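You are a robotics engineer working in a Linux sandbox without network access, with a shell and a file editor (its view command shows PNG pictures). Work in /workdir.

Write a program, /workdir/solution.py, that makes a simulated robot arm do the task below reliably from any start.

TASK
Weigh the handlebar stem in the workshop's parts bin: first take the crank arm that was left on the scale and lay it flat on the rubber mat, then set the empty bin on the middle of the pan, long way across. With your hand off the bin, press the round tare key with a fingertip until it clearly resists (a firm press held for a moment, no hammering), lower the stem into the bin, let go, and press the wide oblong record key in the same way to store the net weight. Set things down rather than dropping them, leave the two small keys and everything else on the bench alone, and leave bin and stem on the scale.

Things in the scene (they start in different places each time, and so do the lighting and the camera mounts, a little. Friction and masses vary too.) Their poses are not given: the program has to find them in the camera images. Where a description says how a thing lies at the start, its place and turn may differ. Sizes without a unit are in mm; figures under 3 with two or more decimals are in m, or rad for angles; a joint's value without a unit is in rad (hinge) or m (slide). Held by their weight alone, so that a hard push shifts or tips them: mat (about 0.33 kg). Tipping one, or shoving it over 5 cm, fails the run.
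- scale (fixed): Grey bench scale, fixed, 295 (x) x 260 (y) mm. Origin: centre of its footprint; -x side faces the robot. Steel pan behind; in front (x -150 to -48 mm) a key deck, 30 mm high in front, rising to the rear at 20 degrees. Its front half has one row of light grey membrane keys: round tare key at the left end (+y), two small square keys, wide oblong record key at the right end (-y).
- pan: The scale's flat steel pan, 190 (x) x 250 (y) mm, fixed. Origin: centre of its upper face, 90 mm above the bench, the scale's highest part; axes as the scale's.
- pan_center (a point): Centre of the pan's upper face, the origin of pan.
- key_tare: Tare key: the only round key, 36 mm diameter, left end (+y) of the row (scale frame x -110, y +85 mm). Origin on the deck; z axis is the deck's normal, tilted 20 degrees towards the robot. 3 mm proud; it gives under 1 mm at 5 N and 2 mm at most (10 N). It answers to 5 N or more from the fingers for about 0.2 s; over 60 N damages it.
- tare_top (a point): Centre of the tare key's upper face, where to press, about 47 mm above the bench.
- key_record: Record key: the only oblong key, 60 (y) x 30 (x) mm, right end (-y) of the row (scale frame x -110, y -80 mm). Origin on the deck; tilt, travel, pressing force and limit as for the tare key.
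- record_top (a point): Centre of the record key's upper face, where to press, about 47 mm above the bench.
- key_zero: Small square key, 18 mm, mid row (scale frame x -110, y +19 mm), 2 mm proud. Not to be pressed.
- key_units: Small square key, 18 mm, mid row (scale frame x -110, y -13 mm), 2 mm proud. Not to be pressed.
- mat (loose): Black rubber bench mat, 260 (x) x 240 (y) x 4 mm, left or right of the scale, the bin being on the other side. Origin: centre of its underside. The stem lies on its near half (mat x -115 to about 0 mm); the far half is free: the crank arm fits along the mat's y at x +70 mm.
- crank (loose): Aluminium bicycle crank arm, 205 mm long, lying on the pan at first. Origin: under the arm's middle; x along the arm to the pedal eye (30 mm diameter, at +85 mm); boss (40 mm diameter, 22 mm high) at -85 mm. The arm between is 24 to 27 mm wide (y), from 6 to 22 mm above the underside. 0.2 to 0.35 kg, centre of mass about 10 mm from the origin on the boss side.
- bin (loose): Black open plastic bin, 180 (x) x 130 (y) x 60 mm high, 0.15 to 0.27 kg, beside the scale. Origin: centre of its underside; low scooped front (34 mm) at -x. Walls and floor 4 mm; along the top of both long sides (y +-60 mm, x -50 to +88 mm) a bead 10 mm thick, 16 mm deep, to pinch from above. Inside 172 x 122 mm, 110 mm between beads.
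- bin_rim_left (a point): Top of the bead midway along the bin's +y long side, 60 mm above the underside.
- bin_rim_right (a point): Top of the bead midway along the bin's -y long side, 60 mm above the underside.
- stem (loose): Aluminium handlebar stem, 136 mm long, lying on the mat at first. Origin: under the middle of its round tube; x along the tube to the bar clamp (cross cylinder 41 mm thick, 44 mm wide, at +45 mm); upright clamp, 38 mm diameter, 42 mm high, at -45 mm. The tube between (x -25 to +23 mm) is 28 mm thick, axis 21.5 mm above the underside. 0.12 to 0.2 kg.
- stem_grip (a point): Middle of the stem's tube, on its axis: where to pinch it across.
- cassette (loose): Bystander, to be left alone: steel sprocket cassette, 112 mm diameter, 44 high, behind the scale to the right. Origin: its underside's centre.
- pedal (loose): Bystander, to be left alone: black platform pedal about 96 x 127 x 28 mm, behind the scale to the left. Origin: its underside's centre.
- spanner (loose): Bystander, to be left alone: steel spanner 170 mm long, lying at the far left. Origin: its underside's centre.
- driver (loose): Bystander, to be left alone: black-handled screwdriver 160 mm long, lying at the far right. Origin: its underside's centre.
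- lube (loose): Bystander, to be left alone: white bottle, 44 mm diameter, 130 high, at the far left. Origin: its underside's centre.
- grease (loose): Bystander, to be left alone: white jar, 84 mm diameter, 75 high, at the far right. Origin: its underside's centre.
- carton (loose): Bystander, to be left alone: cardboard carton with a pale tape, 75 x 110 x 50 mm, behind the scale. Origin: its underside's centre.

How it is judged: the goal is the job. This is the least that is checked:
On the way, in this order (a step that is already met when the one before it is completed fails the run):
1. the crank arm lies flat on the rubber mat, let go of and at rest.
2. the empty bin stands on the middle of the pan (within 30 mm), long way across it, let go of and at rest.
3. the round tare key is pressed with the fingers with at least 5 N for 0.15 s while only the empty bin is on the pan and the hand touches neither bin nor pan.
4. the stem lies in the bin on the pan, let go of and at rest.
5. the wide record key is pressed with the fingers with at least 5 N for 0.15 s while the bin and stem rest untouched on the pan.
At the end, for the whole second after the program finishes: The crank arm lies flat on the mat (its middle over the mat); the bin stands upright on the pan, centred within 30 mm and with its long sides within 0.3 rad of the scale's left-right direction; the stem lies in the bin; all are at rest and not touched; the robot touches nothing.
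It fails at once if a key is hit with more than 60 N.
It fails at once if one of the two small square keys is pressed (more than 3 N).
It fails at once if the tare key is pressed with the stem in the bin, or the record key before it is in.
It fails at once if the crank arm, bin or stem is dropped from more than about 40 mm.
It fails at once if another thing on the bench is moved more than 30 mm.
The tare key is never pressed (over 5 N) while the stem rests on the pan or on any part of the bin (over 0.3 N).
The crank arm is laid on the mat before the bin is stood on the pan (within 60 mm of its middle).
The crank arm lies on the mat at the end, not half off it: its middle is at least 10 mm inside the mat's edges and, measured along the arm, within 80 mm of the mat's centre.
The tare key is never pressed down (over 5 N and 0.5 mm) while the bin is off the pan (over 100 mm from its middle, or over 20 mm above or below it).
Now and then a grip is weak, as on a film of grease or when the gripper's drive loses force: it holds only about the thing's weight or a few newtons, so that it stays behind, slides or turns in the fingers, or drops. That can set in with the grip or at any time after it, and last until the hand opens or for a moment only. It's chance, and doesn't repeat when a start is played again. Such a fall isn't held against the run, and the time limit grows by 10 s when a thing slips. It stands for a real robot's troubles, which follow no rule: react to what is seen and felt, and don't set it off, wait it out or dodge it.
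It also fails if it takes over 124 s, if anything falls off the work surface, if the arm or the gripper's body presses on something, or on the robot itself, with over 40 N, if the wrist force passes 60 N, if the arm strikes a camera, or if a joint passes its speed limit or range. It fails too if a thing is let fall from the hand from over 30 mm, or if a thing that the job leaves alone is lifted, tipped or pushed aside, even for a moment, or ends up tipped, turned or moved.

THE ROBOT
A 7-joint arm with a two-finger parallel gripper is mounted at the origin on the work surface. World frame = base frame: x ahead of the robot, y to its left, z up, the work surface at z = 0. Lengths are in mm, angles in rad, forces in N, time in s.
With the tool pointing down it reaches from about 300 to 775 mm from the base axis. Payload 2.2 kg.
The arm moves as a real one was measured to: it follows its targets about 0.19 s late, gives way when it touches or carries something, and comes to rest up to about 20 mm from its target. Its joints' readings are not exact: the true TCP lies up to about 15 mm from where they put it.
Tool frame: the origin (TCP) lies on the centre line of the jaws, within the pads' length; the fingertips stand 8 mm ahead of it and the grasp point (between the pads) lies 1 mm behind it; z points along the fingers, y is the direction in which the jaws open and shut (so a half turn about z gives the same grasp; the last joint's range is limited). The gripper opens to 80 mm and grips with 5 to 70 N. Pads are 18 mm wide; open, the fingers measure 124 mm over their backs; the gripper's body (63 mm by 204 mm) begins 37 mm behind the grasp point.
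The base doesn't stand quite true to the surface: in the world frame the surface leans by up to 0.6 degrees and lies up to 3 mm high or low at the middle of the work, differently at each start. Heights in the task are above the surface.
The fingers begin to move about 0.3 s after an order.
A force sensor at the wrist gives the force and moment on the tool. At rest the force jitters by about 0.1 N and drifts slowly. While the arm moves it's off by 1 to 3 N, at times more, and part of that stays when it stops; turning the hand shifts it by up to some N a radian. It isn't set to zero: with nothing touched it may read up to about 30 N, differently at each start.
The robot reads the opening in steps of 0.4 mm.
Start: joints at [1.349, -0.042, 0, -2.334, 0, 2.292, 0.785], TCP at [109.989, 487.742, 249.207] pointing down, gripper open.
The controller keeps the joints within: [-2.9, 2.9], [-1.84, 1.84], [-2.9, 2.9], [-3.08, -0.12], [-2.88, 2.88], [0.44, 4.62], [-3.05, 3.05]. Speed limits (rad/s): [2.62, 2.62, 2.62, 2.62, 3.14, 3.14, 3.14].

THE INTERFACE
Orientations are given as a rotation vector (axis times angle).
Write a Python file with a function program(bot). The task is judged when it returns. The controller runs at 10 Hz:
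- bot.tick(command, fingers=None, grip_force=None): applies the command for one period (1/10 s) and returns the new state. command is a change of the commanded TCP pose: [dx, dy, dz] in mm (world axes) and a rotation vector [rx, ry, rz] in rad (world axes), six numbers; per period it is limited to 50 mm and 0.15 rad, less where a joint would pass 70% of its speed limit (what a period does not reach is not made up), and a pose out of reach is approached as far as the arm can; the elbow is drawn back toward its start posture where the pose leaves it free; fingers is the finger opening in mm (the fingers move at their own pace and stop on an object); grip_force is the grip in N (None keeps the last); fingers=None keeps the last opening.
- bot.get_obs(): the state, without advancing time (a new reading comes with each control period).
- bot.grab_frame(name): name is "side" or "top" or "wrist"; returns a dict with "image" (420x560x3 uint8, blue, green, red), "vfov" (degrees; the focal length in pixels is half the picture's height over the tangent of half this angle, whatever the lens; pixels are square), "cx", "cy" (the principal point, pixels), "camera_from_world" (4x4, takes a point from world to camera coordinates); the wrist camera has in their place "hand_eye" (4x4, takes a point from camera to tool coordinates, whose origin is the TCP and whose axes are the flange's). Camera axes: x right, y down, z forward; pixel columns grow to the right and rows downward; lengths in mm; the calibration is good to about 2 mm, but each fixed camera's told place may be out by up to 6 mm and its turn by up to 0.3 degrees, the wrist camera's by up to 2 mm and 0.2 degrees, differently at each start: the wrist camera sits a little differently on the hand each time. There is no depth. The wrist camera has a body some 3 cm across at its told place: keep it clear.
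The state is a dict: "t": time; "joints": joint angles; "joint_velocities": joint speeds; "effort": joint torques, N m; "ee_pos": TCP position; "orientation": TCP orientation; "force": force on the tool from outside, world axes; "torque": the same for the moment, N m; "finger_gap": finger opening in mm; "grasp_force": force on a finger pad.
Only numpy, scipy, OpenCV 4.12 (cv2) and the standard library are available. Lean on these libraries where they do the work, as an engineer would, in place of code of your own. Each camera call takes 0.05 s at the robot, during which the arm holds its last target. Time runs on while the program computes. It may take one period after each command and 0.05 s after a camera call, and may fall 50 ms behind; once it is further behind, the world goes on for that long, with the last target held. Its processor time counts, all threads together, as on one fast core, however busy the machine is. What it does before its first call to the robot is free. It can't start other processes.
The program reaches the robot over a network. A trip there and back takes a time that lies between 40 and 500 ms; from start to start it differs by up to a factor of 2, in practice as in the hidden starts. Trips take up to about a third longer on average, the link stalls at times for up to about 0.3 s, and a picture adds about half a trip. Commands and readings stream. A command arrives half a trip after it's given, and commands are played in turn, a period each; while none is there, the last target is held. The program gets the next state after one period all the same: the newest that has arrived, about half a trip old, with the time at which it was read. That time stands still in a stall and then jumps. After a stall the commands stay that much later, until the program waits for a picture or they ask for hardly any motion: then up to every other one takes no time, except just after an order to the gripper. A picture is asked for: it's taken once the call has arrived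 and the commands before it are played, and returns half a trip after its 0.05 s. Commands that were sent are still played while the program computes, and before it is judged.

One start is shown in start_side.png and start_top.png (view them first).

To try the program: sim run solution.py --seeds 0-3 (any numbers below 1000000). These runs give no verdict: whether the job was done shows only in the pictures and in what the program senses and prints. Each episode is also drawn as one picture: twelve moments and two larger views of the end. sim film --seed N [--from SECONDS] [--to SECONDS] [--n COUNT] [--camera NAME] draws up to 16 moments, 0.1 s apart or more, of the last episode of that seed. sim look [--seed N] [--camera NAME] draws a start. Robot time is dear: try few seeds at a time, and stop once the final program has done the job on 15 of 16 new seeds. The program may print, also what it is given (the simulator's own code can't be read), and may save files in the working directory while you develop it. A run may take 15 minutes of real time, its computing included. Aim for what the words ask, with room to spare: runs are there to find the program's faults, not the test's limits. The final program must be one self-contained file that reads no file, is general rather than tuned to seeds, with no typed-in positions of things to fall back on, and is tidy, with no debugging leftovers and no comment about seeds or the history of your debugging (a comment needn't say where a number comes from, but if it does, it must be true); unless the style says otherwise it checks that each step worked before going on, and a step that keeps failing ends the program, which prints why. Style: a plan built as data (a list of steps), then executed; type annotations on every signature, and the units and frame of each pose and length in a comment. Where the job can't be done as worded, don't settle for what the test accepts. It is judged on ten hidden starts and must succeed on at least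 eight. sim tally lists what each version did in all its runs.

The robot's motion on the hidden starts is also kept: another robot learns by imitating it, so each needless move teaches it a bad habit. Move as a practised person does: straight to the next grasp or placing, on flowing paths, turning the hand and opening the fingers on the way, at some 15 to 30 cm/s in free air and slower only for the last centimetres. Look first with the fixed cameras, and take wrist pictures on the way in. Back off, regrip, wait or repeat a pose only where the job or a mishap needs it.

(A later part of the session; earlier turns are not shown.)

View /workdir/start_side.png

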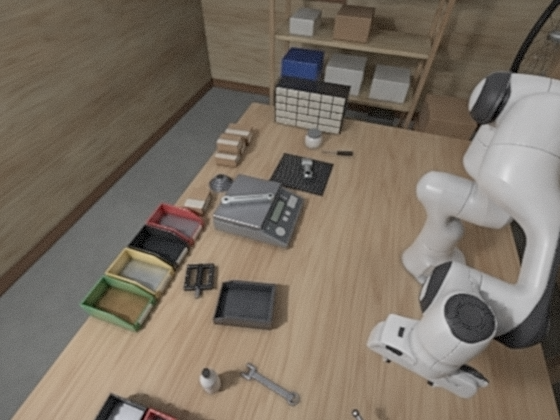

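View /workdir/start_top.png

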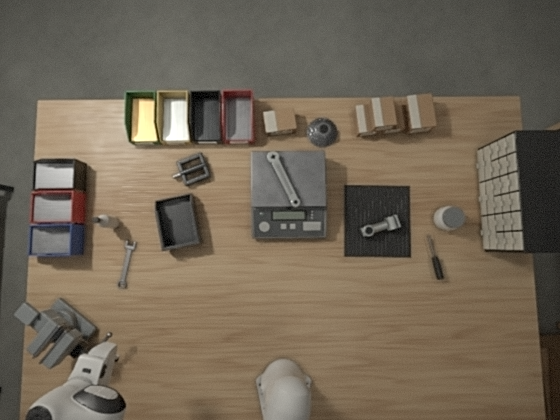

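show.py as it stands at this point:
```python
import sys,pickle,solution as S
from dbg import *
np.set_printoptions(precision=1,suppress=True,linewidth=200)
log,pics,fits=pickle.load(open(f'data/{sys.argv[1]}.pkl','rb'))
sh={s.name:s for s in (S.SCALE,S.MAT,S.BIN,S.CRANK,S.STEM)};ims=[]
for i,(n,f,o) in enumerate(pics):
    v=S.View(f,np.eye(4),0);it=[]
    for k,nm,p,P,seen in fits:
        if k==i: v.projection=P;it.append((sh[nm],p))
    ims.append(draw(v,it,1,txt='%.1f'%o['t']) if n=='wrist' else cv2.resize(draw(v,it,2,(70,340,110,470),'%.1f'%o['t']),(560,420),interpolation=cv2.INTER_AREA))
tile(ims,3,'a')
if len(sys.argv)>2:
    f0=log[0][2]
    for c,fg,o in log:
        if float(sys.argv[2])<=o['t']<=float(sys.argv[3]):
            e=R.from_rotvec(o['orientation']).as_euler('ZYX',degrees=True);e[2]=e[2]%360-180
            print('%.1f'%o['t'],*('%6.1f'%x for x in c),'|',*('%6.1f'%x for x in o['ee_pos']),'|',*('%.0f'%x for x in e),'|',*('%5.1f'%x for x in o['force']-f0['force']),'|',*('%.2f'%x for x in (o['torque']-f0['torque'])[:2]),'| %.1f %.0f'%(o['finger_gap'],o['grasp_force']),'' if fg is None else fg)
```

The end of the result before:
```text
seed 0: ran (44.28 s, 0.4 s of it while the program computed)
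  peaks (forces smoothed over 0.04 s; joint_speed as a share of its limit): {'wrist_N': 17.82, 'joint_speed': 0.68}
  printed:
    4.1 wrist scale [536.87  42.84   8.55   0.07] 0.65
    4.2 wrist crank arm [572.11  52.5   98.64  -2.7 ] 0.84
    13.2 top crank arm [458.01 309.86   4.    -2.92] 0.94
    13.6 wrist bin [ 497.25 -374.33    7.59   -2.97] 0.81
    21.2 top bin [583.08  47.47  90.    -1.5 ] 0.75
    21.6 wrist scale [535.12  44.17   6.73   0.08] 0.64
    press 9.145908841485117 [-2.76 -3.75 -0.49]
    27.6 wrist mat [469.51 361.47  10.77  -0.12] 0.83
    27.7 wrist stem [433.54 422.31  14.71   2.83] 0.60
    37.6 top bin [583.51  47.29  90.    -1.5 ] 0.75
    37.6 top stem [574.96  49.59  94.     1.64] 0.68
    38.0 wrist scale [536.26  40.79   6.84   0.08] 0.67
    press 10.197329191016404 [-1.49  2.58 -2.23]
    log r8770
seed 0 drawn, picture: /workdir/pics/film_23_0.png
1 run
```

```bash
cd /workdir; python3 show.py r8770 3 44 | awk '($1>3&&$1<10.8)||($1>13&&$1<24.6)||($1>27&&$1<35.5)||$1>38'
```

View /workdir/pics/film_23_0.png

View /workdir/pics/a.png

```text
3.1  556.6   72.7  204.8 |  478.3  134.1  215.3 | 35 -0 -0 |   2.3  -0.7  -0.6 | -0.17 0.00 | 55.9 0 
3.2  567.5   62.7  203.8 |  497.3  117.0  213.4 | 33 -0 -0 |   2.2  -1.6   0.4 | -0.19 0.03 | 55.9 0 
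3.4  574.0   56.6  203.2 |  516.6  100.0  211.5 | 31 -1 -0 |   1.7  -3.0   0.2 | -0.19 0.04 | 55.9 0 
3.5  576.2   54.6  203.0 |  535.2   83.3  209.2 | 29 -1 -1 |   2.0  -1.6   1.3 | -0.22 0.02 | 55.9 0 
3.5  576.2   54.6  203.0 |  550.9   68.4  206.6 | 27 -1 -1 |   3.1  -2.9  -1.2 | -0.24 0.04 | 55.9 0 
3.6  576.2   54.6  203.0 |  562.5   57.5  204.1 | 26 -1 -1 |   2.2  -2.2  -0.7 | -0.26 0.02 | 55.9 0 
3.8  576.2   54.6  203.0 |  570.0   51.9  201.9 | 25 -1 -1 |   2.7  -2.0  -0.7 | -0.24 0.03 | 55.9 0 
4.3  576.3   54.7  200.2 |  575.5   54.0  199.6 | 25 -1 -1 |   2.5  -1.5  -0.0 | -0.19 0.07 | 55.9 0 
4.4  576.8   54.9  191.8 |  575.5   53.9  199.6 | 25 -1 -1 |   2.4  -1.5  -0.3 | -0.18 0.07 | 55.9 0 
4.5  577.7   55.2  177.9 |  575.5   53.9  199.6 | 25 -1 -1 |   2.5  -1.3  -0.4 | -0.20 0.07 | 55.9 0 
4.6  578.9   55.8  158.3 |  575.4   54.3  199.4 | 25 -1 -1 |   2.4  -1.5  -0.2 | -0.20 0.06 | 55.9 0 
4.7  580.1   56.3  138.8 |  575.0   54.8  197.6 | 25 -1 -1 |   2.2  -1.8   0.3 | -0.17 0.05 | 55.9 0 
4.8  580.9   56.7  124.8 |  573.6   54.8  191.7 | 25 -0 -0 |   1.6  -2.3   0.8 | -0.19 0.10 | 55.9 0 
4.9  581.4   56.9  116.4 |  573.8   54.8  180.6 | 25 0 -0 |   2.2  -2.2   0.7 | -0.19 0.04 | 55.9 0 
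5.0  581.6   57.0  113.6 |  575.2   55.3  163.8 | 25 0 -0 |   2.5  -2.3   0.3 | -0.20 0.01 | 55.9 0 
5.1  581.6   57.0  113.6 |  575.9   55.9  143.8 | 25 0 -0 |   2.3  -2.5  -1.5 | -0.18 0.01 | 55.9 0 0
5.2  581.6   57.0  113.6 |  575.4   56.1  125.8 | 25 1 -1 |   1.9  -3.3  -1.7 | -0.16 0.02 | 55.9 0 
5.3  581.6   57.0  113.6 |  574.7   56.0  113.8 | 25 1 -1 |   2.1  -2.3  -1.5 | -0.17 0.02 | 55.9 0 
5.4  581.6   57.0  113.6 |  574.9   56.0  109.0 | 25 1 -1 |   2.1  -1.3  -0.8 | -0.17 0.01 | 55.9 0 
5.5  581.6   57.0  113.6 |  576.1   56.1  109.2 | 25 1 -0 |   2.3  -1.6  -0.2 | -0.18 -0.02 | 55.9 0 
5.6  581.6   57.0  113.6 |  577.6   56.3  110.1 | 25 1 -0 |   2.3  -1.6  -0.0 | -0.18 -0.02 | 50.6 0 
5.7  581.6   57.0  113.6 |  578.4   56.6  110.5 | 25 1 -0 |   2.6  -1.7  -0.0 | -0.19 -0.01 | 41.1 0 
5.8  581.6   57.0  113.6 |  578.5   56.9  110.4 | 25 1 0 |   2.3  -1.8  -0.1 | -0.20 0.01 | 31.2 0 
5.9  581.6   57.0  113.6 |  578.7   56.8  110.3 | 25 1 0 |   1.8  -1.9   0.9 | -0.30 0.15 | 25.5 50 
6.0  581.5   57.1  116.4 |  579.0   56.8  110.4 | 25 0 0 |   1.3  -2.0   2.0 | -0.32 0.24 | 25.5 50 
6.1  580.6   59.3  124.4 |  579.2   56.8  110.4 | 25 0 0 |   1.3  -1.5   1.8 | -0.32 0.22 | 25.5 50 
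6.2  577.0   68.0  134.4 |  579.4   56.8  110.4 | 25 0 0 |   1.3  -1.6   1.8 | -0.30 0.24 | 25.5 50 
6.3  570.1   84.7  141.5 |  579.7   56.8  110.5 | 25 0 0 |   1.9  -1.7  -0.4 | -0.30 0.11 | 25.5 50 
6.4  560.8  106.9  144.8 |  579.8   57.2  110.7 | 25 0 0 |   2.7  -1.9  -3.8 | -0.27 0.02 | 25.5 50 
6.5  551.2  130.0  145.3 |  580.2   60.2  112.5 | 25 0 0 |   1.8  -2.4  -3.8 | -0.32 0.03 | 25.5 50 
6.6  541.6  153.1  145.3 |  580.8   68.8  117.9 | 25 -0 0 |   2.1  -3.3  -3.6 | -0.36 -0.05 | 25.5 50 
6.7  531.9  176.3  145.3 |  578.5   84.9  124.8 | 24 -0 0 |   3.4  -3.4  -2.5 | -0.38 -0.05 | 25.5 50 
6.8  522.3  199.4  145.3 |  571.7  108.0  130.3 | 23 -1 0 |   2.6  -2.8  -2.9 | -0.30 -0.03 | 25.5 50 
6.9  512.7  222.5  145.3 |  561.2  134.6  132.9 | 22 -0 0 |   3.5  -2.2  -1.3 | -0.22 -0.00 | 25.5 50 
7.0  503.1  245.6  145.3 |  549.1  161.1  133.5 | 21 -0 0 |   2.5  -1.5  -2.2 | -0.17 0.06 | 25.5 50 
7.1  493.5  268.7  144.0 |  537.4  185.6  133.2 | 19 0 0 |   2.4  -1.7  -2.2 | -0.17 0.04 | 25.5 50 
7.2  484.4  290.5  136.3 |  526.5  208.5  132.9 | 18 0 0 |   1.7  -1.2  -2.7 | -0.21 0.03 | 25.5 50 
7.3  477.4  307.2  119.3 |  516.4  230.8  132.9 | 17 0 0 |   2.4  -2.8  -4.0 | -0.24 0.01 | 25.5 50 
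7.4  474.0  315.5   96.1 |  505.9  252.9  132.8 | 16 0 0 |   3.4  -1.9  -3.2 | -0.20 -0.02 | 25.5 50 
7.5  473.3  317.2   73.4 |  494.4  274.6  132.6 | 15 0 0 |   2.3  -1.1  -2.5 | -0.13 -0.02 | 25.5 50 
7.6  473.3  317.2   56.1 |  482.3  293.8  129.2 | 14 1 0 |   2.7  -1.0  -3.3 | -0.11 0.10 | 25.5 50 
7.7  473.3  317.2   44.4 |  473.2  308.6  118.3 | 13 1 0 |   0.6  -0.8  -1.9 | -0.02 0.10 | 25.5 50 
7.8  473.3  317.2   38.3 |  468.0  316.0   98.7 | 13 1 0 |   1.7  -0.3  -2.4 | 0.00 0.09 | 25.5 50 
7.9  473.3  317.2   34.8 |  465.4  315.7   74.7 | 13 1 0 |   2.9  -1.1  -2.7 | -0.17 -0.00 | 25.5 50 
8.0  473.3  317.2   31.3 |  463.7  313.4   52.6 | 12 1 -0 |   1.7  -2.8  -4.7 | -0.19 0.02 | 25.5 50 
8.1  473.3  317.2   27.8 |  463.1  312.3   37.1 | 12 1 -0 |   2.4  -1.5  -4.9 | -0.18 0.02 | 25.5 50 
8.2  473.3  317.2   24.3 |  463.8  312.5   28.8 | 12 1 -0 |   2.0  -2.0  -4.1 | -0.17 0.00 | 25.5 50 
8.3  473.3  317.2   23.1 |  465.5  313.6   26.4 | 12 1 -0 |   2.0  -2.7  -0.6 | -0.13 -0.09 | 25.5 50 
8.4  473.3  317.2   21.9 |  466.9  314.6   26.9 | 12 1 -0 |   2.6  -2.6  -2.5 | -0.15 -0.04 | 25.5 50 
8.5  473.3  317.2   20.8 |  467.1  314.7   26.1 | 12 1 -0 |   1.6  -2.9  -0.0 | -0.14 -0.04 | 25.5 50 
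8.6  473.3  317.2   19.6 |  467.6  315.0   25.8 | 12 1 0 |   2.0  -2.7  -0.0 | -0.13 -0.07 | 25.5 50 
8.7  473.3  317.2   18.4 |  467.8  315.2   25.7 | 12 1 0 |   1.7  -2.9   0.8 | -0.18 0.01 | 25.5 50 
8.8  473.3  317.2   17.3 |  467.9  315.2   25.7 | 12 1 0 |   1.8  -3.0   2.1 | -0.22 0.10 | 25.5 50 
8.9  473.3  317.2   16.1 |  468.0  315.3   25.7 | 12 1 0 |   1.2  -3.1   2.7 | -0.22 0.14 | 25.5 50 
9.0  473.3  317.2   26.7 |  468.0  315.3   25.6 | 12 1 0 |   1.1  -3.5   3.7 | -0.23 0.19 | 25.5 50 42
9.1  473.3  317.2   26.7 |  468.1  315.4   25.6 | 12 0 0 |   0.8  -3.5   4.5 | -0.25 0.27 | 25.5 50 
9.2  473.3  317.2   26.7 |  468.2  315.4   25.6 | 12 0 0 |   0.7  -3.5   4.7 | -0.25 0.27 | 25.5 50 
9.3  473.3  317.2   26.7 |  468.4  315.6   25.8 | 12 0 0 |   1.9  -2.6  -0.4 | -0.16 0.00 | 25.5 50 
9.4  473.3  317.2   26.7 |  468.4  315.6   25.8 | 12 0 0 |   2.0  -2.6  -0.6 | -0.16 -0.01 | 25.5 50 
9.5  473.3  317.2   26.7 |  468.6  315.7   25.9 | 12 0 0 |   2.5  -2.7   0.1 | -0.20 0.03 | 30.8 0 
9.6  473.3  317.2   29.6 |  469.0  315.9   26.2 | 12 0 0 |   2.5  -2.5  -0.2 | -0.18 0.03 | 39.6 0 
9.7  473.3  317.2   38.2 |  469.2  316.1   26.3 | 12 0 0 |   2.3  -2.9   0.0 | -0.19 0.05 | 41.8 0 
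9.8  473.3  317.2   52.7 |  469.2  316.1   26.4 | 12 0 0 |   2.3  -2.8  -0.0 | -0.19 0.05 | 42.1 0 
9.9  473.3  317.2   73.0 |  469.5  316.2   26.5 | 12 0 0 |   2.2  -2.7  -0.1 | -0.20 0.06 | 42.1 0 40
10.0  473.3  317.2   98.0 |  470.6  317.0   27.5 | 12 0 0 |   1.6  -2.6  -0.6 | -0.20 0.06 | 42.1 0 
10.1  473.3  316.3  123.5 |  472.8  318.5   31.7 | 12 -0 0 |   2.6  -1.5  -1.3 | -0.17 0.04 | 42.1 0 
10.2  473.4  309.2  147.9 |  474.9  320.1   42.0 | 12 -0 0 |   2.2  -1.8  -1.5 | -0.24 0.06 | 42.1 0 
10.3  473.6  292.6  166.9 |  476.9  321.7   60.1 | 12 -0 0 |   1.4  -3.1  -1.3 | -0.21 0.06 | 42.1 0 
10.4  474.0  269.1  176.5 |  478.8  323.1   85.1 | 12 -0 1 |   2.5  -2.5  -1.6 | -0.16 0.05 | 40.4 0 
10.5  474.3  243.7  178.5 |  480.8  322.7  113.6 | 12 -0 1 |   3.2  -1.3   0.4 | -0.13 0.08 | 40.0 0 
10.6  474.7  218.2  178.5 |  483.3  316.7  140.9 | 12 -0 1 |   2.5  -1.4   1.6 | -0.05 0.06 | 40.0 0 
10.7  475.1  192.7  178.5 |  485.3  301.4  161.8 | 11 -1 0 |   3.0  -1.6   2.8 | -0.07 0.08 | 40.0 0 
13.7  482.5 -312.8  175.6 |  480.8 -312.1  176.4 | 10 -0 -1 |   2.3  -2.4   0.0 | -0.22 0.12 | 40.0 0 
13.8  482.7 -313.0  166.8 |  480.8 -312.1  176.4 | 10 -0 -1 |   2.1  -2.3   0.0 | -0.22 0.11 | 40.0 0 
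13.9  483.0 -313.4  152.1 |  480.8 -312.0  176.4 | 10 -0 -1 |   2.3  -2.3   0.1 | -0.21 0.12 | 40.0 0 
14.0  483.4 -314.0  131.5 |  480.9 -311.8  176.1 | 10 -0 -1 |   2.3  -2.3   0.6 | -0.20 0.10 | 40.0 0 
14.1  484.0 -314.7  106.6 |  480.6 -311.0  173.7 | 10 -0 -1 |   2.6  -2.3   1.2 | -0.24 0.08 | 40.0 0 
14.2  484.4 -315.3   86.0 |  479.3 -309.9  167.1 | 10 0 -0 |   2.8  -2.1   0.9 | -0.20 0.12 | 40.0 0 
14.3  484.7 -315.7   71.3 |  479.4 -309.8  155.1 | 10 0 -0 |   2.3  -1.7   1.5 | -0.23 0.08 | 40.0 0 
14.4  484.9 -315.9   62.5 |  480.2 -310.3  136.4 | 10 0 -0 |   4.0  -3.1   0.7 | -0.26 0.05 | 40.0 0 
14.5  485.0 -316.0   59.6 |  479.9 -310.5  112.7 | 9 0 -0 |   3.0  -2.5   1.5 | -0.28 0.05 | 40.0 0 
14.6  485.0 -316.0   59.6 |  478.4 -310.2   89.1 | 9 1 -0 |   2.8  -3.0  -0.2 | -0.25 0.08 | 40.0 0 0
14.7  485.0 -316.0   59.6 |  477.7 -310.3   70.7 | 9 1 -0 |   2.1  -2.5  -1.0 | -0.24 0.07 | 40.0 0 
14.8  485.0 -316.0   59.6 |  478.0 -310.9   59.7 | 9 1 0 |   2.8  -1.9  -0.2 | -0.25 0.05 | 40.0 0 
14.9  485.0 -316.0   59.6 |  479.1 -311.6   55.6 | 9 1 0 |   2.3  -2.9  -1.2 | -0.25 0.05 | 40.0 0 
15.0  485.0 -316.0   59.6 |  480.6 -312.4   56.0 | 9 1 0 |   2.3  -2.7  -0.4 | -0.27 0.03 | 40.0 0 
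15.1  485.0 -316.0   59.6 |  481.9 -313.1   56.9 | 9 1 0 |   2.4  -2.4   0.3 | -0.28 0.07 | 34.7 0 
15.2  485.0 -316.0   59.6 |  482.6 -313.2   57.1 | 9 1 0 |   2.3  -2.8   0.2 | -0.27 0.08 | 25.1 0 
15.3  485.0 -316.0   59.6 |  482.8 -313.0   57.0 | 9 0 0 |   2.4  -2.7  -0.1 | -0.28 0.06 | 15.2 0 
15.4  485.0 -316.0   59.6 |  483.2 -313.1   57.1 | 9 0 0 |   2.4  -2.8   0.4 | -0.44 0.08 | 9.2 60 
15.5  485.0 -316.0   62.5 |  483.3 -313.1   57.0 | 9 0 0 |   2.1  -2.3   0.4 | -0.41 0.11 | 9.2 60 
15.6  485.0 -316.0   71.1 |  483.3 -313.1   56.9 | 9 0 0 |   1.0  -1.3   2.9 | -0.18 0.44 | 9.2 60 
15.7  485.0 -316.0   85.6 |  483.3 -313.1   56.9 | 10 0 0 |   1.7  -1.1   2.5 | -0.23 0.35 | 9.2 60 
15.8  485.0 -316.0  105.8 |  483.4 -313.1   57.0 | 10 0 1 |   1.6  -1.5   0.9 | -0.30 0.31 | 9.2 60 
15.9  485.1 -314.7  130.7 |  483.5 -314.0   58.3 | 10 0 0 |   2.1  -1.6  -2.2 | -0.23 0.24 | 9.2 60 
16.0  486.1 -306.7  154.8 |  484.7 -315.4   62.1 | 10 0 0 |   2.1  -2.3  -2.6 | -0.13 0.08 | 9.2 60 
16.1  488.1 -289.3  172.9 |  486.2 -316.4   71.4 | 10 -0 -0 |   2.5  -2.6  -3.2 | -0.13 0.13 | 9.2 60 
16.2  491.0 -265.6  181.5 |  488.1 -316.6   88.5 | 11 -0 0 |   2.8  -3.7  -4.4 | -0.15 0.13 | 9.2 60 
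16.3  494.0 -240.3  183.1 |  490.6 -315.0  112.6 | 11 -0 0 |   2.2  -4.3  -2.7 | -0.23 0.16 | 9.2 60 
16.4  497.0 -215.0  183.1 |  494.8 -308.1  139.3 | 13 -0 0 |   1.4  -4.8  -0.9 | -0.32 0.12 | 9.2 60 
16.5  500.0 -189.7  183.1 |  500.1 -292.8  161.7 | 16 -0 0 |   3.2  -2.6   0.2 | -0.32 0.08 | 9.2 60 
16.6  503.0 -164.3  183.1 |  504.3 -269.4  174.4 | 21 -1 0 |   2.6  -3.0  -0.9 | -0.25 0.10 | 9.2 60 
16.7  506.0 -139.0  183.1 |  506.7 -241.2  177.7 | 27 -1 0 |   1.8  -0.4  -1.5 | -0.17 0.09 | 9.2 60 
16.8  509.0 -113.7  183.1 |  508.0 -212.0  176.2 | 33 -1 1 |   2.7  -0.6  -1.0 | -0.12 0.10 | 9.2 60 
16.9  512.0  -88.3  183.1 |  509.4 -184.1  173.8 | 39 -0 1 |   2.6  -1.0  -3.1 | -0.13 0.08 | 9.2 60 
17.0  515.0  -63.0  183.1 |  511.2 -157.9  172.5 | 45 -0 2 |   1.9  -2.1  -2.0 | -0.15 0.05 | 9.2 60 
17.1  518.0  -37.6  183.1 |  513.4 -132.6  172.3 | 51 -0 2 |   1.3   0.1   0.1 | -0.16 0.04 | 9.2 60 
17.2  521.0  -12.3  182.6 |  515.7 -107.3  172.8 | 57 -0 2 |   1.2  -1.0  -3.0 | -0.15 0.04 | 9.2 60 
17.3  523.8   10.9  180.3 |  518.1  -81.8  173.4 | 63 -1 2 |  -1.0  -0.2  -2.6 | -0.16 0.05 | 9.2 60 
17.4  525.8   28.0  175.4 |  520.3  -56.1  173.9 | 69 -1 2 |   0.0  -0.1  -3.5 | -0.14 0.03 | 9.2 60 
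17.5  526.9   37.3  168.1 |  522.4  -30.5  174.3 | 75 -1 2 |   0.5   1.0  -4.0 | -0.11 -0.00 | 9.2 60 
17.6  527.1   39.0  162.1 |  523.5   -5.6  174.7 | 81 -1 2 |   0.5   2.1  -3.0 | -0.05 0.04 | 9.2 60 
17.7  527.1   39.0  158.6 |  523.8   16.5  174.8 | 86 -1 2 |  -2.3   1.3  -2.1 | 0.04 0.03 | 9.2 60 
17.8  527.1   39.0  155.1 |  523.9   32.9  172.8 | 90 -1 1 |  -0.8   1.2  -1.5 | 0.11 0.05 | 9.2 60 
17.9  527.1   39.0  151.6 |  524.0   41.8  167.8 | 92 -1 1 |  -0.8   2.0  -2.2 | 0.05 0.05 | 9.2 60 
18.0  527.1   39.0  148.1 |  524.0   44.2  161.3 | 93 -1 1 |  -1.3   1.4  -2.6 | 0.01 0.04 | 9.2 60 
18.1  527.1   39.0  146.9 |  524.4   42.9  155.7 | 93 -1 1 |  -2.3   1.0  -0.3 | -0.09 -0.02 | 9.2 60 
18.2  527.1   39.0  145.7 |  525.9   41.3  153.3 | 93 -1 1 |  -3.0   0.6   1.2 | -0.16 -0.09 | 9.2 60 
18.3  527.1   39.0  144.6 |  526.7   40.9  152.8 | 93 -1 1 |  -2.3   0.5   1.9 | -0.19 -0.04 | 9.2 60 
18.4  527.1   39.0  153.8 |  527.0   41.1  152.2 | 93 -1 1 |  -2.7   0.5   2.4 | -0.23 -0.01 | 9.2 60 26
18.5  527.1   39.0  153.8 |  527.2   41.2  151.6 | 93 -1 1 |  -2.8   0.7   2.8 | -0.24 -0.01 | 9.2 60 
18.6  527.1   39.0  153.8 |  527.3   41.2  151.1 | 93 -1 1 |  -2.9   0.9   2.8 | -0.24 -0.03 | 9.2 60 
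18.7  527.1   39.0  153.8 |  527.3   41.1  151.0 | 93 -0 1 |  -2.7   1.0   2.8 | -0.23 -0.05 | 9.2 60 
18.8  527.1   39.0  153.8 |  527.4   41.1  151.3 | 93 -0 1 |  -2.8   1.3   2.5 | -0.19 0.03 | 9.2 60 
18.9  527.1   39.0  153.8 |  527.4   40.6  151.3 | 93 -0 1 |  -0.3   0.0   0.4 | -0.05 -0.08 | 14.9 0 
19.0  527.1   39.0  156.6 |  527.4   39.6  151.1 | 93 -0 1 |  -1.2  -0.2  -0.6 | -0.05 -0.01 | 23.4 0 
19.1  526.7   39.3  164.9 |  527.4   38.9  151.0 | 93 -0 1 |  -0.7   0.0   0.3 | -0.05 -0.06 | 25.8 0 
19.2  524.4   40.6  178.5 |  527.4   38.7  150.9 | 93 -0 1 |  -1.0   0.4   0.0 | -0.04 -0.03 | 25.8 0 
19.3  517.2   44.9  191.1 |  527.4   38.7  150.9 | 94 -0 1 |  -1.1   0.4  -0.3 | -0.04 -0.03 | 25.8 0 0
19.4  507.8   50.5  194.5 |  527.7   38.8  151.8 | 94 -0 1 |  -1.2   0.3  -1.0 | -0.03 -0.02 | 25.8 0 
19.5  498.1   56.2  192.6 |  528.9   39.3  156.6 | 93 -0 0 |  -0.6  -0.0  -0.6 | -0.06 -0.05 | 25.8 0 
19.6  488.5   61.9  189.7 |  528.6   40.8  166.4 | 91 -1 0 |  -0.4   0.8  -1.5 | -0.10 -0.01 | 25.8 0 
19.7  478.8   67.6  186.7 |  526.9   44.6  178.4 | 87 -2 -0 |  -0.1  -0.5   0.5 | -0.14 -0.09 | 25.8 0 
19.8  469.2   73.3  183.7 |  520.5   50.7  186.2 | 81 -2 -0 |   0.2  -0.4   0.4 | -0.18 -0.09 | 20.5 0 
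19.9  459.5   79.0  180.8 |  509.0   57.8  187.8 | 75 -3 0 |  -0.3  -0.5   0.8 | -0.18 0.02 | 11.0 0 
20.0  449.8   84.8  177.8 |  497.8   64.5  185.8 | 69 -4 1 |   0.6   0.3  -0.3 | -0.23 0.02 | 2.1 0 
20.1  440.2   90.5  174.9 |  487.5   70.4  181.8 | 62 -5 1 |   1.8  -1.5   0.3 | -0.29 0.05 | 0.4 0 
20.2  430.5   96.2  171.9 |  477.7   75.6  177.5 | 56 -6 1 |   0.2  -0.6   0.9 | -0.32 0.10 | 0.4 0 
20.3  420.9  101.9  168.9 |  468.1   80.5  173.6 | 49 -6 1 |   2.0  -0.0  -0.4 | -0.37 0.13 | 0.4 0 
20.4  411.5  107.5  166.0 |  458.5   85.8  170.3 | 42 -7 0 |   1.8  -0.4   0.0 | -0.38 0.19 | 0.4 0 
20.5  404.0  111.9  163.7 |  448.7   91.8  167.5 | 36 -8 0 |   1.2  -1.7   0.0 | -0.39 0.24 | 0.4 0 
20.6  398.6  115.1  162.1 |  438.5   98.7  164.8 | 29 -9 0 |   3.4  -1.4  -0.4 | -0.36 0.32 | 0.4 0 
20.7  395.4  117.0  161.1 |  428.2  105.4  162.1 | 22 -10 0 |   2.8  -2.2  -1.0 | -0.36 0.38 | 0.4 0 
20.8  394.3  117.6  160.8 |  417.8  112.7  159.7 | 17 -11 0 |   1.2  -2.6   0.8 | -0.32 0.48 | 0.4 0 
21.6  394.8  117.7  158.4 |  397.1  119.7  157.0 | 5 -12 0 |   2.7  -2.1   0.6 | -0.25 0.55 | 0.4 0 
21.8  396.3  117.8  151.3 |  397.1  119.7  157.0 | 5 -12 0 |   2.7  -2.0   0.4 | -0.24 0.53 | 0.4 0 
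21.9  398.7  117.9  139.5 |  397.1  119.7  157.0 | 5 -12 0 |   2.9  -2.3   0.7 | -0.26 0.55 | 0.4 0 
21.9  402.1  118.2  123.0 |  397.2  119.8  157.1 | 5 -13 0 |   2.7  -2.2   0.7 | -0.23 0.54 | 0.4 0 
< truncated lines 149-156 >
... 
22.9  415.8  119.2   58.8 |  408.5  114.3   75.7 | 5 -13 -1 |   3.1  -2.4   0.2 | -0.17 0.59 | 0.4 0 
22.9  416.1  119.3   57.7 |  409.9  115.5   72.2 | 5 -13 -1 |   2.3  -2.4   0.7 | -0.17 0.59 | 0.4 0 
23.1  416.4  119.3   56.5 |  410.9  116.0   69.7 | 5 -13 -1 |   2.0  -3.2   1.4 | -0.19 0.60 | 0.4 0 
23.1  416.6  119.3   55.4 |  411.7  116.1   67.6 | 5 -13 -1 |   2.7  -2.5   0.5 | -0.18 0.60 | 0.4 0 
23.2  416.9  119.3   54.3 |  412.2  116.1   65.9 | 5 -13 -1 |   2.4  -2.5   1.0 | -0.19 0.60 | 0.4 0 
23.4  417.2  119.3   53.1 |  412.6  116.0   64.7 | 5 -13 -1 |   2.8  -2.4   0.7 | -0.17 0.61 | 0.4 0 
23.4  417.5  119.4   52.0 |  412.8  115.8   63.7 | 5 -13 -1 |   2.3  -2.5   0.9 | -0.17 0.61 | 0.4 0 
23.6  417.8  119.4   50.9 |  412.9  115.7   62.8 | 5 -13 -1 |   2.7  -2.6   1.8 | -0.17 0.59 | 0.4 1 
23.6  418.0  119.4   49.7 |  413.2  115.8   62.3 | 5 -14 -1 |  -0.2  -3.8   3.2 | -0.31 1.01 | 0.4 2 
23.8  418.3  119.4   48.6 |  413.4  115.9   61.8 | 5 -14 -1 |  -2.0  -4.1   4.9 | -0.46 1.32 | 0.4 3 
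23.9  418.6  119.4   47.5 |  413.5  116.0   61.2 | 5 -14 -1 |  -2.3  -4.6   6.5 | -0.58 1.42 | 0.4 4 
23.9  418.9  119.5   46.3 |  413.5  116.1   61.0 | 4 -14 -1 |  -2.6  -4.9   7.0 | -0.61 1.45 | 0.4 4 
24.1  419.1  119.5   45.2 |  413.6  116.2   60.8 | 4 -14 -1 |  -3.1  -4.8   7.3 | -0.62 1.45 | 0.4 4 
24.1  419.1  119.5   45.2 |  413.7  116.2   60.6 | 4 -14 -1 |  -3.3  -5.1   8.6 | -0.65 1.49 | 0.4 5 
24.2  419.1  119.5   45.2 |  413.7  116.2   60.5 | 4 -14 -1 |  -3.6  -5.3   9.9 | -0.66 1.54 | 0.4 5 
24.4  419.1  119.5   45.2 |  413.8  116.2   60.4 | 4 -14 -1 |  -4.2  -5.8  11.0 | -0.73 1.61 | 0.4 6 
24.4  419.1  119.5   45.2 |  413.8  116.3   60.4 | 4 -14 -1 |  -4.4  -6.0  11.2 | -0.75 1.59 | 0.4 6 
27.1  429.5  424.6  169.2 |  423.1  392.4  180.2 | -14 -3 0 |   2.3  -3.9   0.2 | -0.11 0.23 | 58.1 0 
27.1  429.5  424.6  169.2 |  424.1  408.4  177.1 | -15 -2 0 |   3.1  -3.8   0.1 | -0.10 0.18 | 58.1 0 
27.2  429.5  424.6  169.2 |  425.5  418.1  174.3 | -15 -1 0 |   2.7  -3.6  -0.8 | -0.11 0.16 | 58.1 0 
27.8  429.6  424.6  166.6 |  430.1  422.3  171.8 | -16 -1 0 |   2.2  -3.8  -0.0 | -0.20 0.18 | 58.1 0 
27.9  429.8  424.6  158.9 |  430.0  422.4  171.8 | -16 -1 0 |   2.2  -3.9   0.0 | -0.20 0.18 | 58.1 0 
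28.0  430.2  424.5  145.9 |  430.0  422.3  171.8 | -16 -1 0 |   2.0  -3.8  -0.1 | -0.20 0.17 | 58.1 0 
28.1  430.7  424.3  127.7 |  430.2  422.1  171.7 | -16 -1 0 |   2.4  -3.8   0.6 | -0.19 0.16 | 58.1 0 
28.2  431.3  424.2  104.7 |  430.1  421.5  170.0 | -16 -1 0 |   2.6  -3.6   0.2 | -0.19 0.15 | 58.1 0 
28.3  432.0  424.0   81.7 |  429.2  420.2  164.4 | -16 -1 -0 |   1.6  -4.0   0.7 | -0.19 0.15 | 58.1 0 
28.4  432.5  423.8   63.5 |  428.7  419.4  153.7 | -16 -1 -1 |   3.1  -3.5   1.2 | -0.18 0.15 | 58.1 0 
28.5  432.9  423.7   50.6 |  429.3  419.6  137.1 | -16 -0 -1 |   1.8  -5.0   0.5 | -0.17 0.11 | 58.1 0 
28.6  433.1  423.7   42.8 |  429.6  419.4  114.9 | -16 -0 -1 |   3.7  -4.0  -0.5 | -0.16 0.09 | 58.1 0 
28.7  433.2  423.7   40.2 |  428.9  418.2   90.7 | -17 0 -1 |   2.6  -4.7   0.5 | -0.15 0.10 | 58.1 0 
28.8  433.2  423.7   40.2 |  427.8  416.7   69.3 | -17 0 -1 |   1.4  -4.0  -0.9 | -0.19 0.11 | 58.1 0 0
28.9  433.2  423.7   40.2 |  427.6  416.1   54.0 | -17 0 -1 |   1.1  -5.0  -1.1 | -0.17 0.11 | 58.1 0 
29.0  433.2  423.7   40.2 |  428.2  416.4   45.6 | -17 0 -1 |   3.3  -3.4  -0.8 | -0.17 0.10 | 58.1 0 
29.1  433.2  423.7   40.2 |  429.1  417.1   42.9 | -17 0 -1 |   2.9  -4.2  -0.6 | -0.16 0.10 | 58.1 0 
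29.2  433.2  423.7   40.2 |  430.2  418.1   43.6 | -17 0 -1 |   2.7  -4.4  -0.3 | -0.15 0.10 | 58.1 0 
29.3  433.2  423.7   40.2 |  431.1  418.9   44.3 | -17 0 -1 |   2.7  -4.0  -0.1 | -0.16 0.10 | 52.4 0 
29.4  433.2  423.7   40.2 |  431.4  419.2   44.6 | -17 0 -1 |   2.5  -4.1  -0.2 | -0.15 0.10 | 43.2 0 
29.5  433.2  423.7   40.2 |  431.3  419.4   44.6 | -17 0 -1 |   2.9  -3.8  -0.5 | -0.13 0.08 | 33.3 0 
29.6  433.2  423.7   40.2 |  431.3  419.5   44.6 | -17 -0 -1 |   1.9  -4.3   0.5 | -0.26 0.21 | 26.9 40 
29.7  433.2  423.7   43.1 |  431.3  419.6   44.6 | -17 -0 -1 |   2.2  -4.3   0.5 | -0.23 0.19 | 26.9 40 
29.8  433.2  423.7   51.7 |  431.4  419.6   44.6 | -17 -0 -1 |   2.2  -3.9   0.7 | -0.22 0.20 | 26.9 40 
29.9  433.2  423.7   66.1 |  431.4  419.7   44.6 | -17 -0 -1 |   2.3  -3.9   0.5 | -0.24 0.17 | 26.9 40 
30.0  433.2  423.7   86.2 |  431.5  419.8   44.6 | -17 -0 -1 |   2.4  -3.8  -0.9 | -0.21 0.14 | 26.9 40 
30.1  433.2  423.7  111.1 |  431.8  420.4   45.1 | -18 -0 -1 |   2.6  -4.4  -1.9 | -0.18 0.13 | 26.9 40 
30.1  433.2  423.7  136.5 |  432.7  421.5   47.5 | -18 -0 -1 |   1.9  -4.2  -2.0 | -0.18 0.13 | 26.9 40 
30.1  433.2  423.5  162.0 |  432.7  421.5   47.5 | -18 -0 -1 |   1.9  -4.2  -2.0 | -0.18 0.13 | 26.9 40 
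30.4  434.9  419.4  186.9 |  437.0  425.4   76.9 | -18 -1 -0 |   3.2  -3.5  -3.4 | -0.18 0.12 | 26.9 40 
30.5  440.0  407.1  208.4 |  438.8  426.8   97.7 | -18 -1 0 |   2.1  -3.9  -0.6 | -0.18 0.13 | 26.9 40 
30.6  448.2  387.1  221.3 |  439.6  427.8  112.1 | -18 -1 0 |   3.1  -5.1  -1.5 | -0.17 0.12 | 26.9 40 
30.7  457.7  364.0  225.5 |  439.1  427.4  124.4 | -18 -1 0 |   2.0  -4.3  -1.9 | -0.18 0.15 | 26.9 40 
30.8  467.3  340.4  225.6 |  438.7  426.4  141.5 | -19 -1 -0 |   1.7  -2.7  -2.6 | -0.16 0.15 | 26.9 40 
30.9  477.0  316.9  225.6 |  439.7  424.2  164.8 | -19 -1 -0 |   1.3  -2.8  -1.5 | -0.07 0.19 | 26.9 40 
31.0  486.7  293.4  225.6 |  443.4  417.1  190.1 | -20 -1 -0 |   1.4  -3.0   0.1 | -0.07 0.23 | 26.9 40 
31.1  496.3  269.8  225.6 |  451.6  403.5  212.4 | -22 -1 -0 |   1.2  -3.2   0.3 | -0.02 0.22 | 26.9 40 
31.2  506.0  246.3  225.6 |  462.6  382.8  225.7 | -26 -1 0 |   2.0  -3.1   0.2 | -0.10 0.18 | 26.9 40 
31.3  515.7  222.7  225.6 |  473.7  357.1  229.3 | -30 -1 -0 |   2.2  -2.5  -1.8 | -0.14 0.15 | 26.9 40 
31.4  525.3  199.2  225.6 |  483.6  329.8  227.5 | -34 -1 -1 |   1.7  -5.2  -2.1 | -0.19 0.16 | 26.9 40 
31.5  535.0  175.7  225.6 |  492.8  303.9  224.8 | -39 -1 -1 |   1.7  -5.1  -0.4 | -0.18 0.16 | 26.9 40 
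31.6  544.7  152.1  225.6 |  501.7  279.4  223.3 | -43 -1 -1 |   1.7  -5.5  -1.1 | -0.15 0.15 | 26.9 40 
31.7  554.3  128.6  225.6 |  510.5  255.7  223.0 | -47 -1 -1 |   2.5  -4.9  -1.5 | -0.15 0.17 | 26.9 40 
31.8  564.0  105.1  225.2 |  519.5  232.0  223.5 | -52 -1 -2 |   2.4  -4.9  -1.5 | -0.14 0.15 | 26.9 40 
31.9  573.4   82.2  219.6 |  528.5  208.1  224.1 | -56 -1 -1 |   0.3  -4.7  -1.2 | -0.12 0.19 | 26.9 40 
32.0  581.1   63.2  205.0 |  537.3  183.9  224.5 | -60 -1 -1 |   0.1  -5.6  -1.4 | -0.13 0.15 | 26.9 40 
32.1  585.3   53.2  184.4 |  545.1  159.6  224.8 | -65 -1 -1 |   1.3  -5.3  -0.9 | -0.15 0.16 | 26.9 40 
32.2  586.5   50.2  167.0 |  551.7  135.2  225.2 | -69 -1 -1 |   0.5  -5.6   0.4 | -0.13 0.17 | 26.9 40 
32.3  586.7   49.7  154.9 |  557.4  111.0  225.6 | -73 -1 -1 |   0.1  -6.9  -2.9 | -0.14 0.21 | 26.9 40 
32.4  586.7   49.7  148.6 |  562.9   87.9  224.8 | -77 -1 -1 |   0.3  -7.3  -0.3 | -0.17 0.23 | 26.9 40 
32.5  586.7   49.7  145.1 |  568.8   67.5  218.6 | -81 -1 -1 |   0.5  -6.5   2.1 | -0.26 0.20 | 26.9 40 
32.6  586.7   49.7  141.6 |  573.7   52.8  204.3 | -84 -1 -1 |  -0.4  -7.5   0.4 | -0.26 0.22 | 26.9 40 
32.7  586.7   49.7  138.1 |  576.7   44.9  184.9 | -85 -1 -1 |  -0.4  -7.7  -0.7 | -0.25 0.20 | 26.9 40 
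32.8  586.7   49.7  134.6 |  577.9   43.3  166.0 | -86 -1 -1 |   0.2  -7.0  -1.1 | -0.18 0.21 | 26.9 40 
32.9  586.7   49.7  133.5 |  578.0   45.2  152.1 | -86 -1 -1 |   0.0  -7.4  -3.1 | -0.10 0.20 | 26.9 40 
33.0  586.7   49.7  132.3 |  578.3   47.5  144.9 | -86 -1 -2 |  -0.2  -6.2  -1.6 | -0.08 0.20 | 26.9 40 
33.1  586.7   49.7  131.1 |  578.9   48.7  142.2 | -86 -1 -1 |  -0.0  -6.1  -1.2 | -0.08 0.19 | 26.9 40 
33.2  586.7   49.7  130.0 |  579.3   48.7  141.2 | -86 -1 -1 |   0.2  -6.3  -0.8 | -0.09 0.20 | 26.9 40 
33.3  586.7   49.7  128.8 |  579.6   48.3  139.9 | -86 -1 -1 |   0.6  -6.2  -1.1 | -0.12 0.20 | 26.9 40 
33.4  586.7   49.7  127.6 |  579.7   48.1  138.3 | -86 -1 -1 |  -0.3  -6.3  -0.9 | -0.12 0.19 | 26.9 40 
33.5  586.7   49.7  126.5 |  579.8   48.2  136.7 | -86 -1 -1 |  -0.4  -6.1  -1.2 | -0.12 0.22 | 26.9 40 
33.6  586.7   49.7  125.3 |  579.8   48.5  135.3 | -86 -1 -1 |  -0.2  -6.3  -1.6 | -0.12 0.21 | 26.9 40 
33.7  586.7   49.7  124.1 |  579.8   48.8  134.1 | -86 -0 -1 |  -0.1  -6.4  -1.2 | -0.14 0.22 | 26.9 40 
33.8  586.7   49.7  123.0 |  579.9   49.1  133.0 | -86 -0 -1 |  -0.2  -6.7  -0.3 | -0.15 0.25 | 26.9 40 
33.9  586.7   49.7  121.8 |  580.0   49.1  132.7 | -86 -0 -1 |  -0.8  -6.9   0.5 | -0.12 0.34 | 26.9 40 
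34.0  586.7   49.7  120.6 |  580.1   49.1  132.6 | -86 -0 -1 |  -1.0  -7.1   0.5 | -0.17 0.32 | 26.9 40 
34.1  586.7   49.7  119.5 |  580.2   49.1  132.4 | -86 -0 -1 |  -2.0  -6.9   2.4 | -0.17 0.58 | 26.9 40 
34.2  586.7   49.7  118.3 |  580.2   49.1  132.3 | -86 -0 -1 |  -2.6  -7.0   4.5 | -0.19 0.71 | 26.9 40 
34.3  586.7   49.7  117.1 |  580.3   49.1  132.3 | -86 -0 -1 |  -3.0  -7.2   5.5 | -0.21 0.84 | 26.9 40 
34.4  586.7   49.7  133.3 |  580.4   49.1  132.3 | -86 -0 -1 |  -3.3  -7.1   6.6 | -0.21 0.94 | 26.9 40 44
34.5  586.7   49.7  133.3 |  580.5   49.1  132.2 | -86 0 -1 |  -3.9  -7.2   7.8 | -0.20 1.06 | 26.9 40 
34.6  586.7   49.7  133.3 |  580.5   49.1  132.2 | -86 0 -1 |  -4.3  -7.4   8.9 | -0.20 1.16 | 26.9 40 
34.7  586.7   49.7  133.3 |  580.6   49.1  132.2 | -86 0 -1 |  -4.8  -7.1  10.2 | -0.20 1.28 | 26.9 40 
34.8  586.7   49.7  133.3 |  580.8   49.1  132.4 | -86 0 -1 |  -1.7  -6.7   3.2 | -0.15 0.59 | 26.9 40 
34.9  586.7   49.7  133.3 |  581.5   49.4  132.9 | -86 -0 -1 |  -0.5  -6.0  -0.5 | -0.15 0.24 | 26.9 40 
35.0  586.7   49.7  133.3 |  582.0   49.8  133.3 | -86 -0 -1 |  -0.3  -6.6  -0.8 | -0.13 0.24 | 28.0 0 
35.1  586.7   49.7  133.3 |  582.6   50.0  133.8 | -86 -0 -1 |   0.0  -6.6  -0.3 | -0.14 0.23 | 36.1 0 
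35.2  586.7   49.6  136.0 |  583.2   50.1  134.3 | -86 -0 -1 |  -0.3  -6.7  -0.2 | -0.15 0.24 | 42.8 0 
35.3  586.5   49.5  144.2 |  583.5   50.0  134.4 | -86 -0 -1 |  -0.6  -6.6  -0.2 | -0.15 0.24 | 43.9 0 
35.4  585.3   48.9  157.7 |  583.5   49.9  134.4 | -86 -0 -1 |  -0.3  -6.5  -0.3 | -0.15 0.25 | 43.9 0 
38.1  404.6  -47.5  160.6 |  406.7  -48.8  165.7 | 3 -13 -1 |   2.6  -2.8   0.9 | -0.25 0.55 | 0.4 0 
38.2  406.4  -47.5  153.3 |  406.7  -48.8  165.7 | 3 -13 -1 |   2.7  -3.0   0.8 | -0.24 0.56 | 0.4 0 
38.3  409.4  -47.5  141.2 |  406.7  -48.8  165.7 | 3 -13 -1 |   2.7  -2.8   0.7 | -0.25 0.55 | 0.4 0 
38.4  413.6  -47.4  124.3 |  406.8  -48.9  165.7 | 3 -13 -0 |   2.8  -3.2   0.9 | -0.28 0.55 | 0.4 0 
38.5  418.5  -47.3  104.7 |  406.8  -48.4  165.2 | 3 -13 -0 |   2.8  -2.8   1.3 | -0.26 0.55 | 0.4 0 
38.6  422.2  -47.3   89.5 |  407.3  -47.3  161.6 | 3 -13 0 |   2.4  -2.7   1.6 | -0.29 0.58 | 0.4 0 
38.7  424.8  -47.2   79.2 |  408.3  -45.7  153.0 | 3 -14 1 |   3.4  -2.2   0.9 | -0.28 0.54 | 0.4 0 
38.8  426.1  -47.2   73.6 |  408.1  -44.5  139.2 | 3 -14 2 |   3.4  -2.1   1.1 | -0.28 0.64 | 0.4 0 
38.9  427.0  -47.2   70.2 |  409.0  -45.2  124.5 | 3 -14 2 |   1.5  -2.8   1.4 | -0.33 0.66 | 0.4 0 
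39.0  427.8  -47.1   66.8 |  412.4  -44.6  110.7 | 4 -14 1 |   3.0  -2.6   1.0 | -0.33 0.63 | 0.4 0 
39.1  428.6  -47.0   63.4 |  416.4  -42.7   98.2 | 4 -14 1 |   2.5  -1.2   0.4 | -0.25 0.61 | 0.4 0 
39.2  429.5  -47.0   60.0 |  419.3  -42.2   88.5 | 4 -13 1 |   1.9  -2.0   0.1 | -0.27 0.58 | 0.4 0 
39.3  429.7  -46.9   58.9 |  421.1  -42.9   82.1 | 4 -13 0 |   2.8  -2.7   0.2 | -0.30 0.58 | 0.4 0 
39.4  430.0  -46.9   57.8 |  422.4  -43.8   78.4 | 4 -13 1 |   2.7  -2.4   1.0 | -0.28 0.57 | 0.4 0 
39.5  430.3  -46.9   56.6 |  423.5  -44.2   75.8 | 4 -13 1 |   1.9  -2.4   1.0 | -0.31 0.60 | 0.4 0 
39.6  430.6  -46.9   55.5 |  424.3  -44.3   73.8 | 4 -13 1 |   2.8  -2.2   0.6 | -0.28 0.58 | 0.4 0 
39.7  430.8  -46.9   54.4 |  424.8  -44.3   72.1 | 4 -13 1 |   2.6  -2.6   1.4 | -0.29 0.60 | 0.4 0 
39.8  431.1  -46.8   53.2 |  425.1  -44.1   70.9 | 4 -13 1 |   2.4  -2.8   1.2 | -0.28 0.59 | 0.4 0 
39.9  431.4  -46.8   52.1 |  425.2  -43.9   70.0 | 4 -13 1 |   2.8  -2.5   0.8 | -0.25 0.59 | 0.4 0 
40.0  431.7  -46.8   51.0 |  425.4  -43.8   69.0 | 4 -13 1 |   2.6  -2.6   0.5 | -0.29 0.59 | 0.4 0 
40.1  431.9  -46.8   49.8 |  425.6  -44.1   68.1 | 4 -13 1 |   2.1  -2.5   0.5 | -0.28 0.61 | 0.4 0 
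40.2  432.2  -46.8   48.7 |  425.8  -44.7   67.0 | 5 -13 1 |   2.9  -2.3   1.1 | -0.29 0.58 | 0.4 0 
40.3  432.5  -46.7   47.6 |  426.1  -45.5   65.8 | 5 -13 0 |   2.7  -2.4   1.3 | -0.30 0.60 | 0.4 0 
40.4  432.8  -46.7   46.4 |  426.4  -45.9   64.7 | 5 -13 0 |   2.5  -2.5   1.0 | -0.29 0.57 | 0.4 0 
40.5  433.0  -46.7   45.3 |  426.9  -46.0   63.5 | 5 -13 0 |   2.7  -2.5   0.9 | -0.29 0.59 | 0.4 0 
40.6  433.3  -46.7   44.2 |  427.5  -45.9   62.4 | 5 -13 0 |   2.9  -2.1   1.0 | -0.27 0.57 | 0.4 0 
40.7  433.6  -46.6   43.1 |  428.1  -45.8   61.3 | 5 -13 0 |   0.5  -2.5   3.1 | -0.24 0.91 | 0.4 1 
40.8  433.9  -46.6   41.9 |  428.5  -45.8   60.5 | 5 -13 0 |  -2.0  -1.9   5.4 | -0.13 1.31 | 0.4 3 
40.9  434.2  -46.6   40.8 |  428.6  -45.7   60.2 | 5 -13 1 |  -2.8  -1.6   6.4 | -0.12 1.36 | 0.4 3 
41.0  434.4  -46.6   39.7 |  428.7  -45.6   60.2 | 5 -13 0 |  -2.6  -1.8   6.4 | -0.12 1.36 | 0.4 3 
41.1  434.7  -46.6   38.5 |  428.8  -45.6   60.0 | 5 -13 0 |  -3.0  -1.6   7.2 | -0.10 1.39 | 0.4 4 
41.2  435.0  -46.5   37.4 |  428.9  -45.5   59.7 | 5 -13 0 |  -3.0  -1.5   8.4 | -0.06 1.44 | 0.4 4 
41.3  435.0  -46.5   37.4 |  429.0  -45.4   59.4 | 5 -14 0 |  -3.8  -1.4   9.9 | -0.01 1.52 | 0.4 5 
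41.4  435.0  -46.5   37.4 |  429.0  -45.3   59.4 | 5 -14 0 |  -4.1  -1.4  10.2 | -0.00 1.53 | 0.4 6 
41.5  435.0  -46.5   37.4 |  429.0  -45.3   59.4 | 5 -14 0 |  -4.4  -1.1  11.3 | 0.05 1.60 | 0.4 6 
41.6  435.0  -46.5   37.4 |  429.0  -45.2   59.3 | 5 -14 0 |  -5.2  -1.2  12.3 | 0.05 1.65 | 0.4 7 
41.7  434.4  -46.6   40.1 |  429.0  -45.1   59.3 | 5 -14 0 |  -5.6  -1.3  13.1 | 0.03 1.70 | 0.4 7 
41.8  432.6  -47.0   48.3 |  429.0  -45.0   59.3 | 5 -14 0 |  -6.1  -1.3  14.0 | 0.02 1.75 | 0.4 8 
41.9  429.9  -47.4   60.7 |  429.0  -44.9   59.3 | 5 -14 0 |  -6.3  -1.5  14.9 | -0.02 1.78 | 0.4 8 
42.0  428.1  -47.8   68.9 |  429.0  -44.9   59.3 | 5 -14 0 |  -5.9  -2.3  14.0 | -0.16 1.75 | 0.4 8 
42.1  427.5  -47.9   71.6 |  429.0  -44.9   59.6 | 5 -14 0 |  -3.7  -1.4   8.1 | -0.05 1.59 | 0.4 5 
42.2  427.5  -47.9   74.1 |  428.6  -45.0   61.1 | 5 -14 -0 |  -1.0  -1.5   2.8 | 0.02 1.33 | 0.4 2 
42.3  427.5  -47.9   81.4 |  430.1  -46.5   65.3 | 5 -14 -0 |   2.7  -3.3   0.5 | -0.27 0.63 | 0.4 0 
42.4  427.5  -47.9   93.7 |  432.5  -48.7   71.2 | 5 -14 -0 |   2.9  -2.8   0.8 | -0.28 0.60 | 0.4 0 
42.5  427.5  -47.9  109.6 |  433.8  -49.9   76.5 | 5 -14 -0 |   2.8  -3.3   1.1 | -0.29 0.60 | 0.4 0 
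42.6  427.5  -47.9  121.9 |  434.1  -50.2   80.9 | 5 -14 -0 |   2.0  -3.1   0.5 | -0.27 0.63 | 0.4 0 
42.7  427.5  -47.9  129.2 |  434.5  -50.2   86.7 | 5 -14 -0 |   3.2  -3.1   0.3 | -0.29 0.65 | 0.4 0 
42.8  427.5  -47.9  131.6 |  435.7  -50.1   96.4 | 5 -14 0 |   3.6  -2.8  -0.5 | -0.28 0.62 | 0.4 0
```

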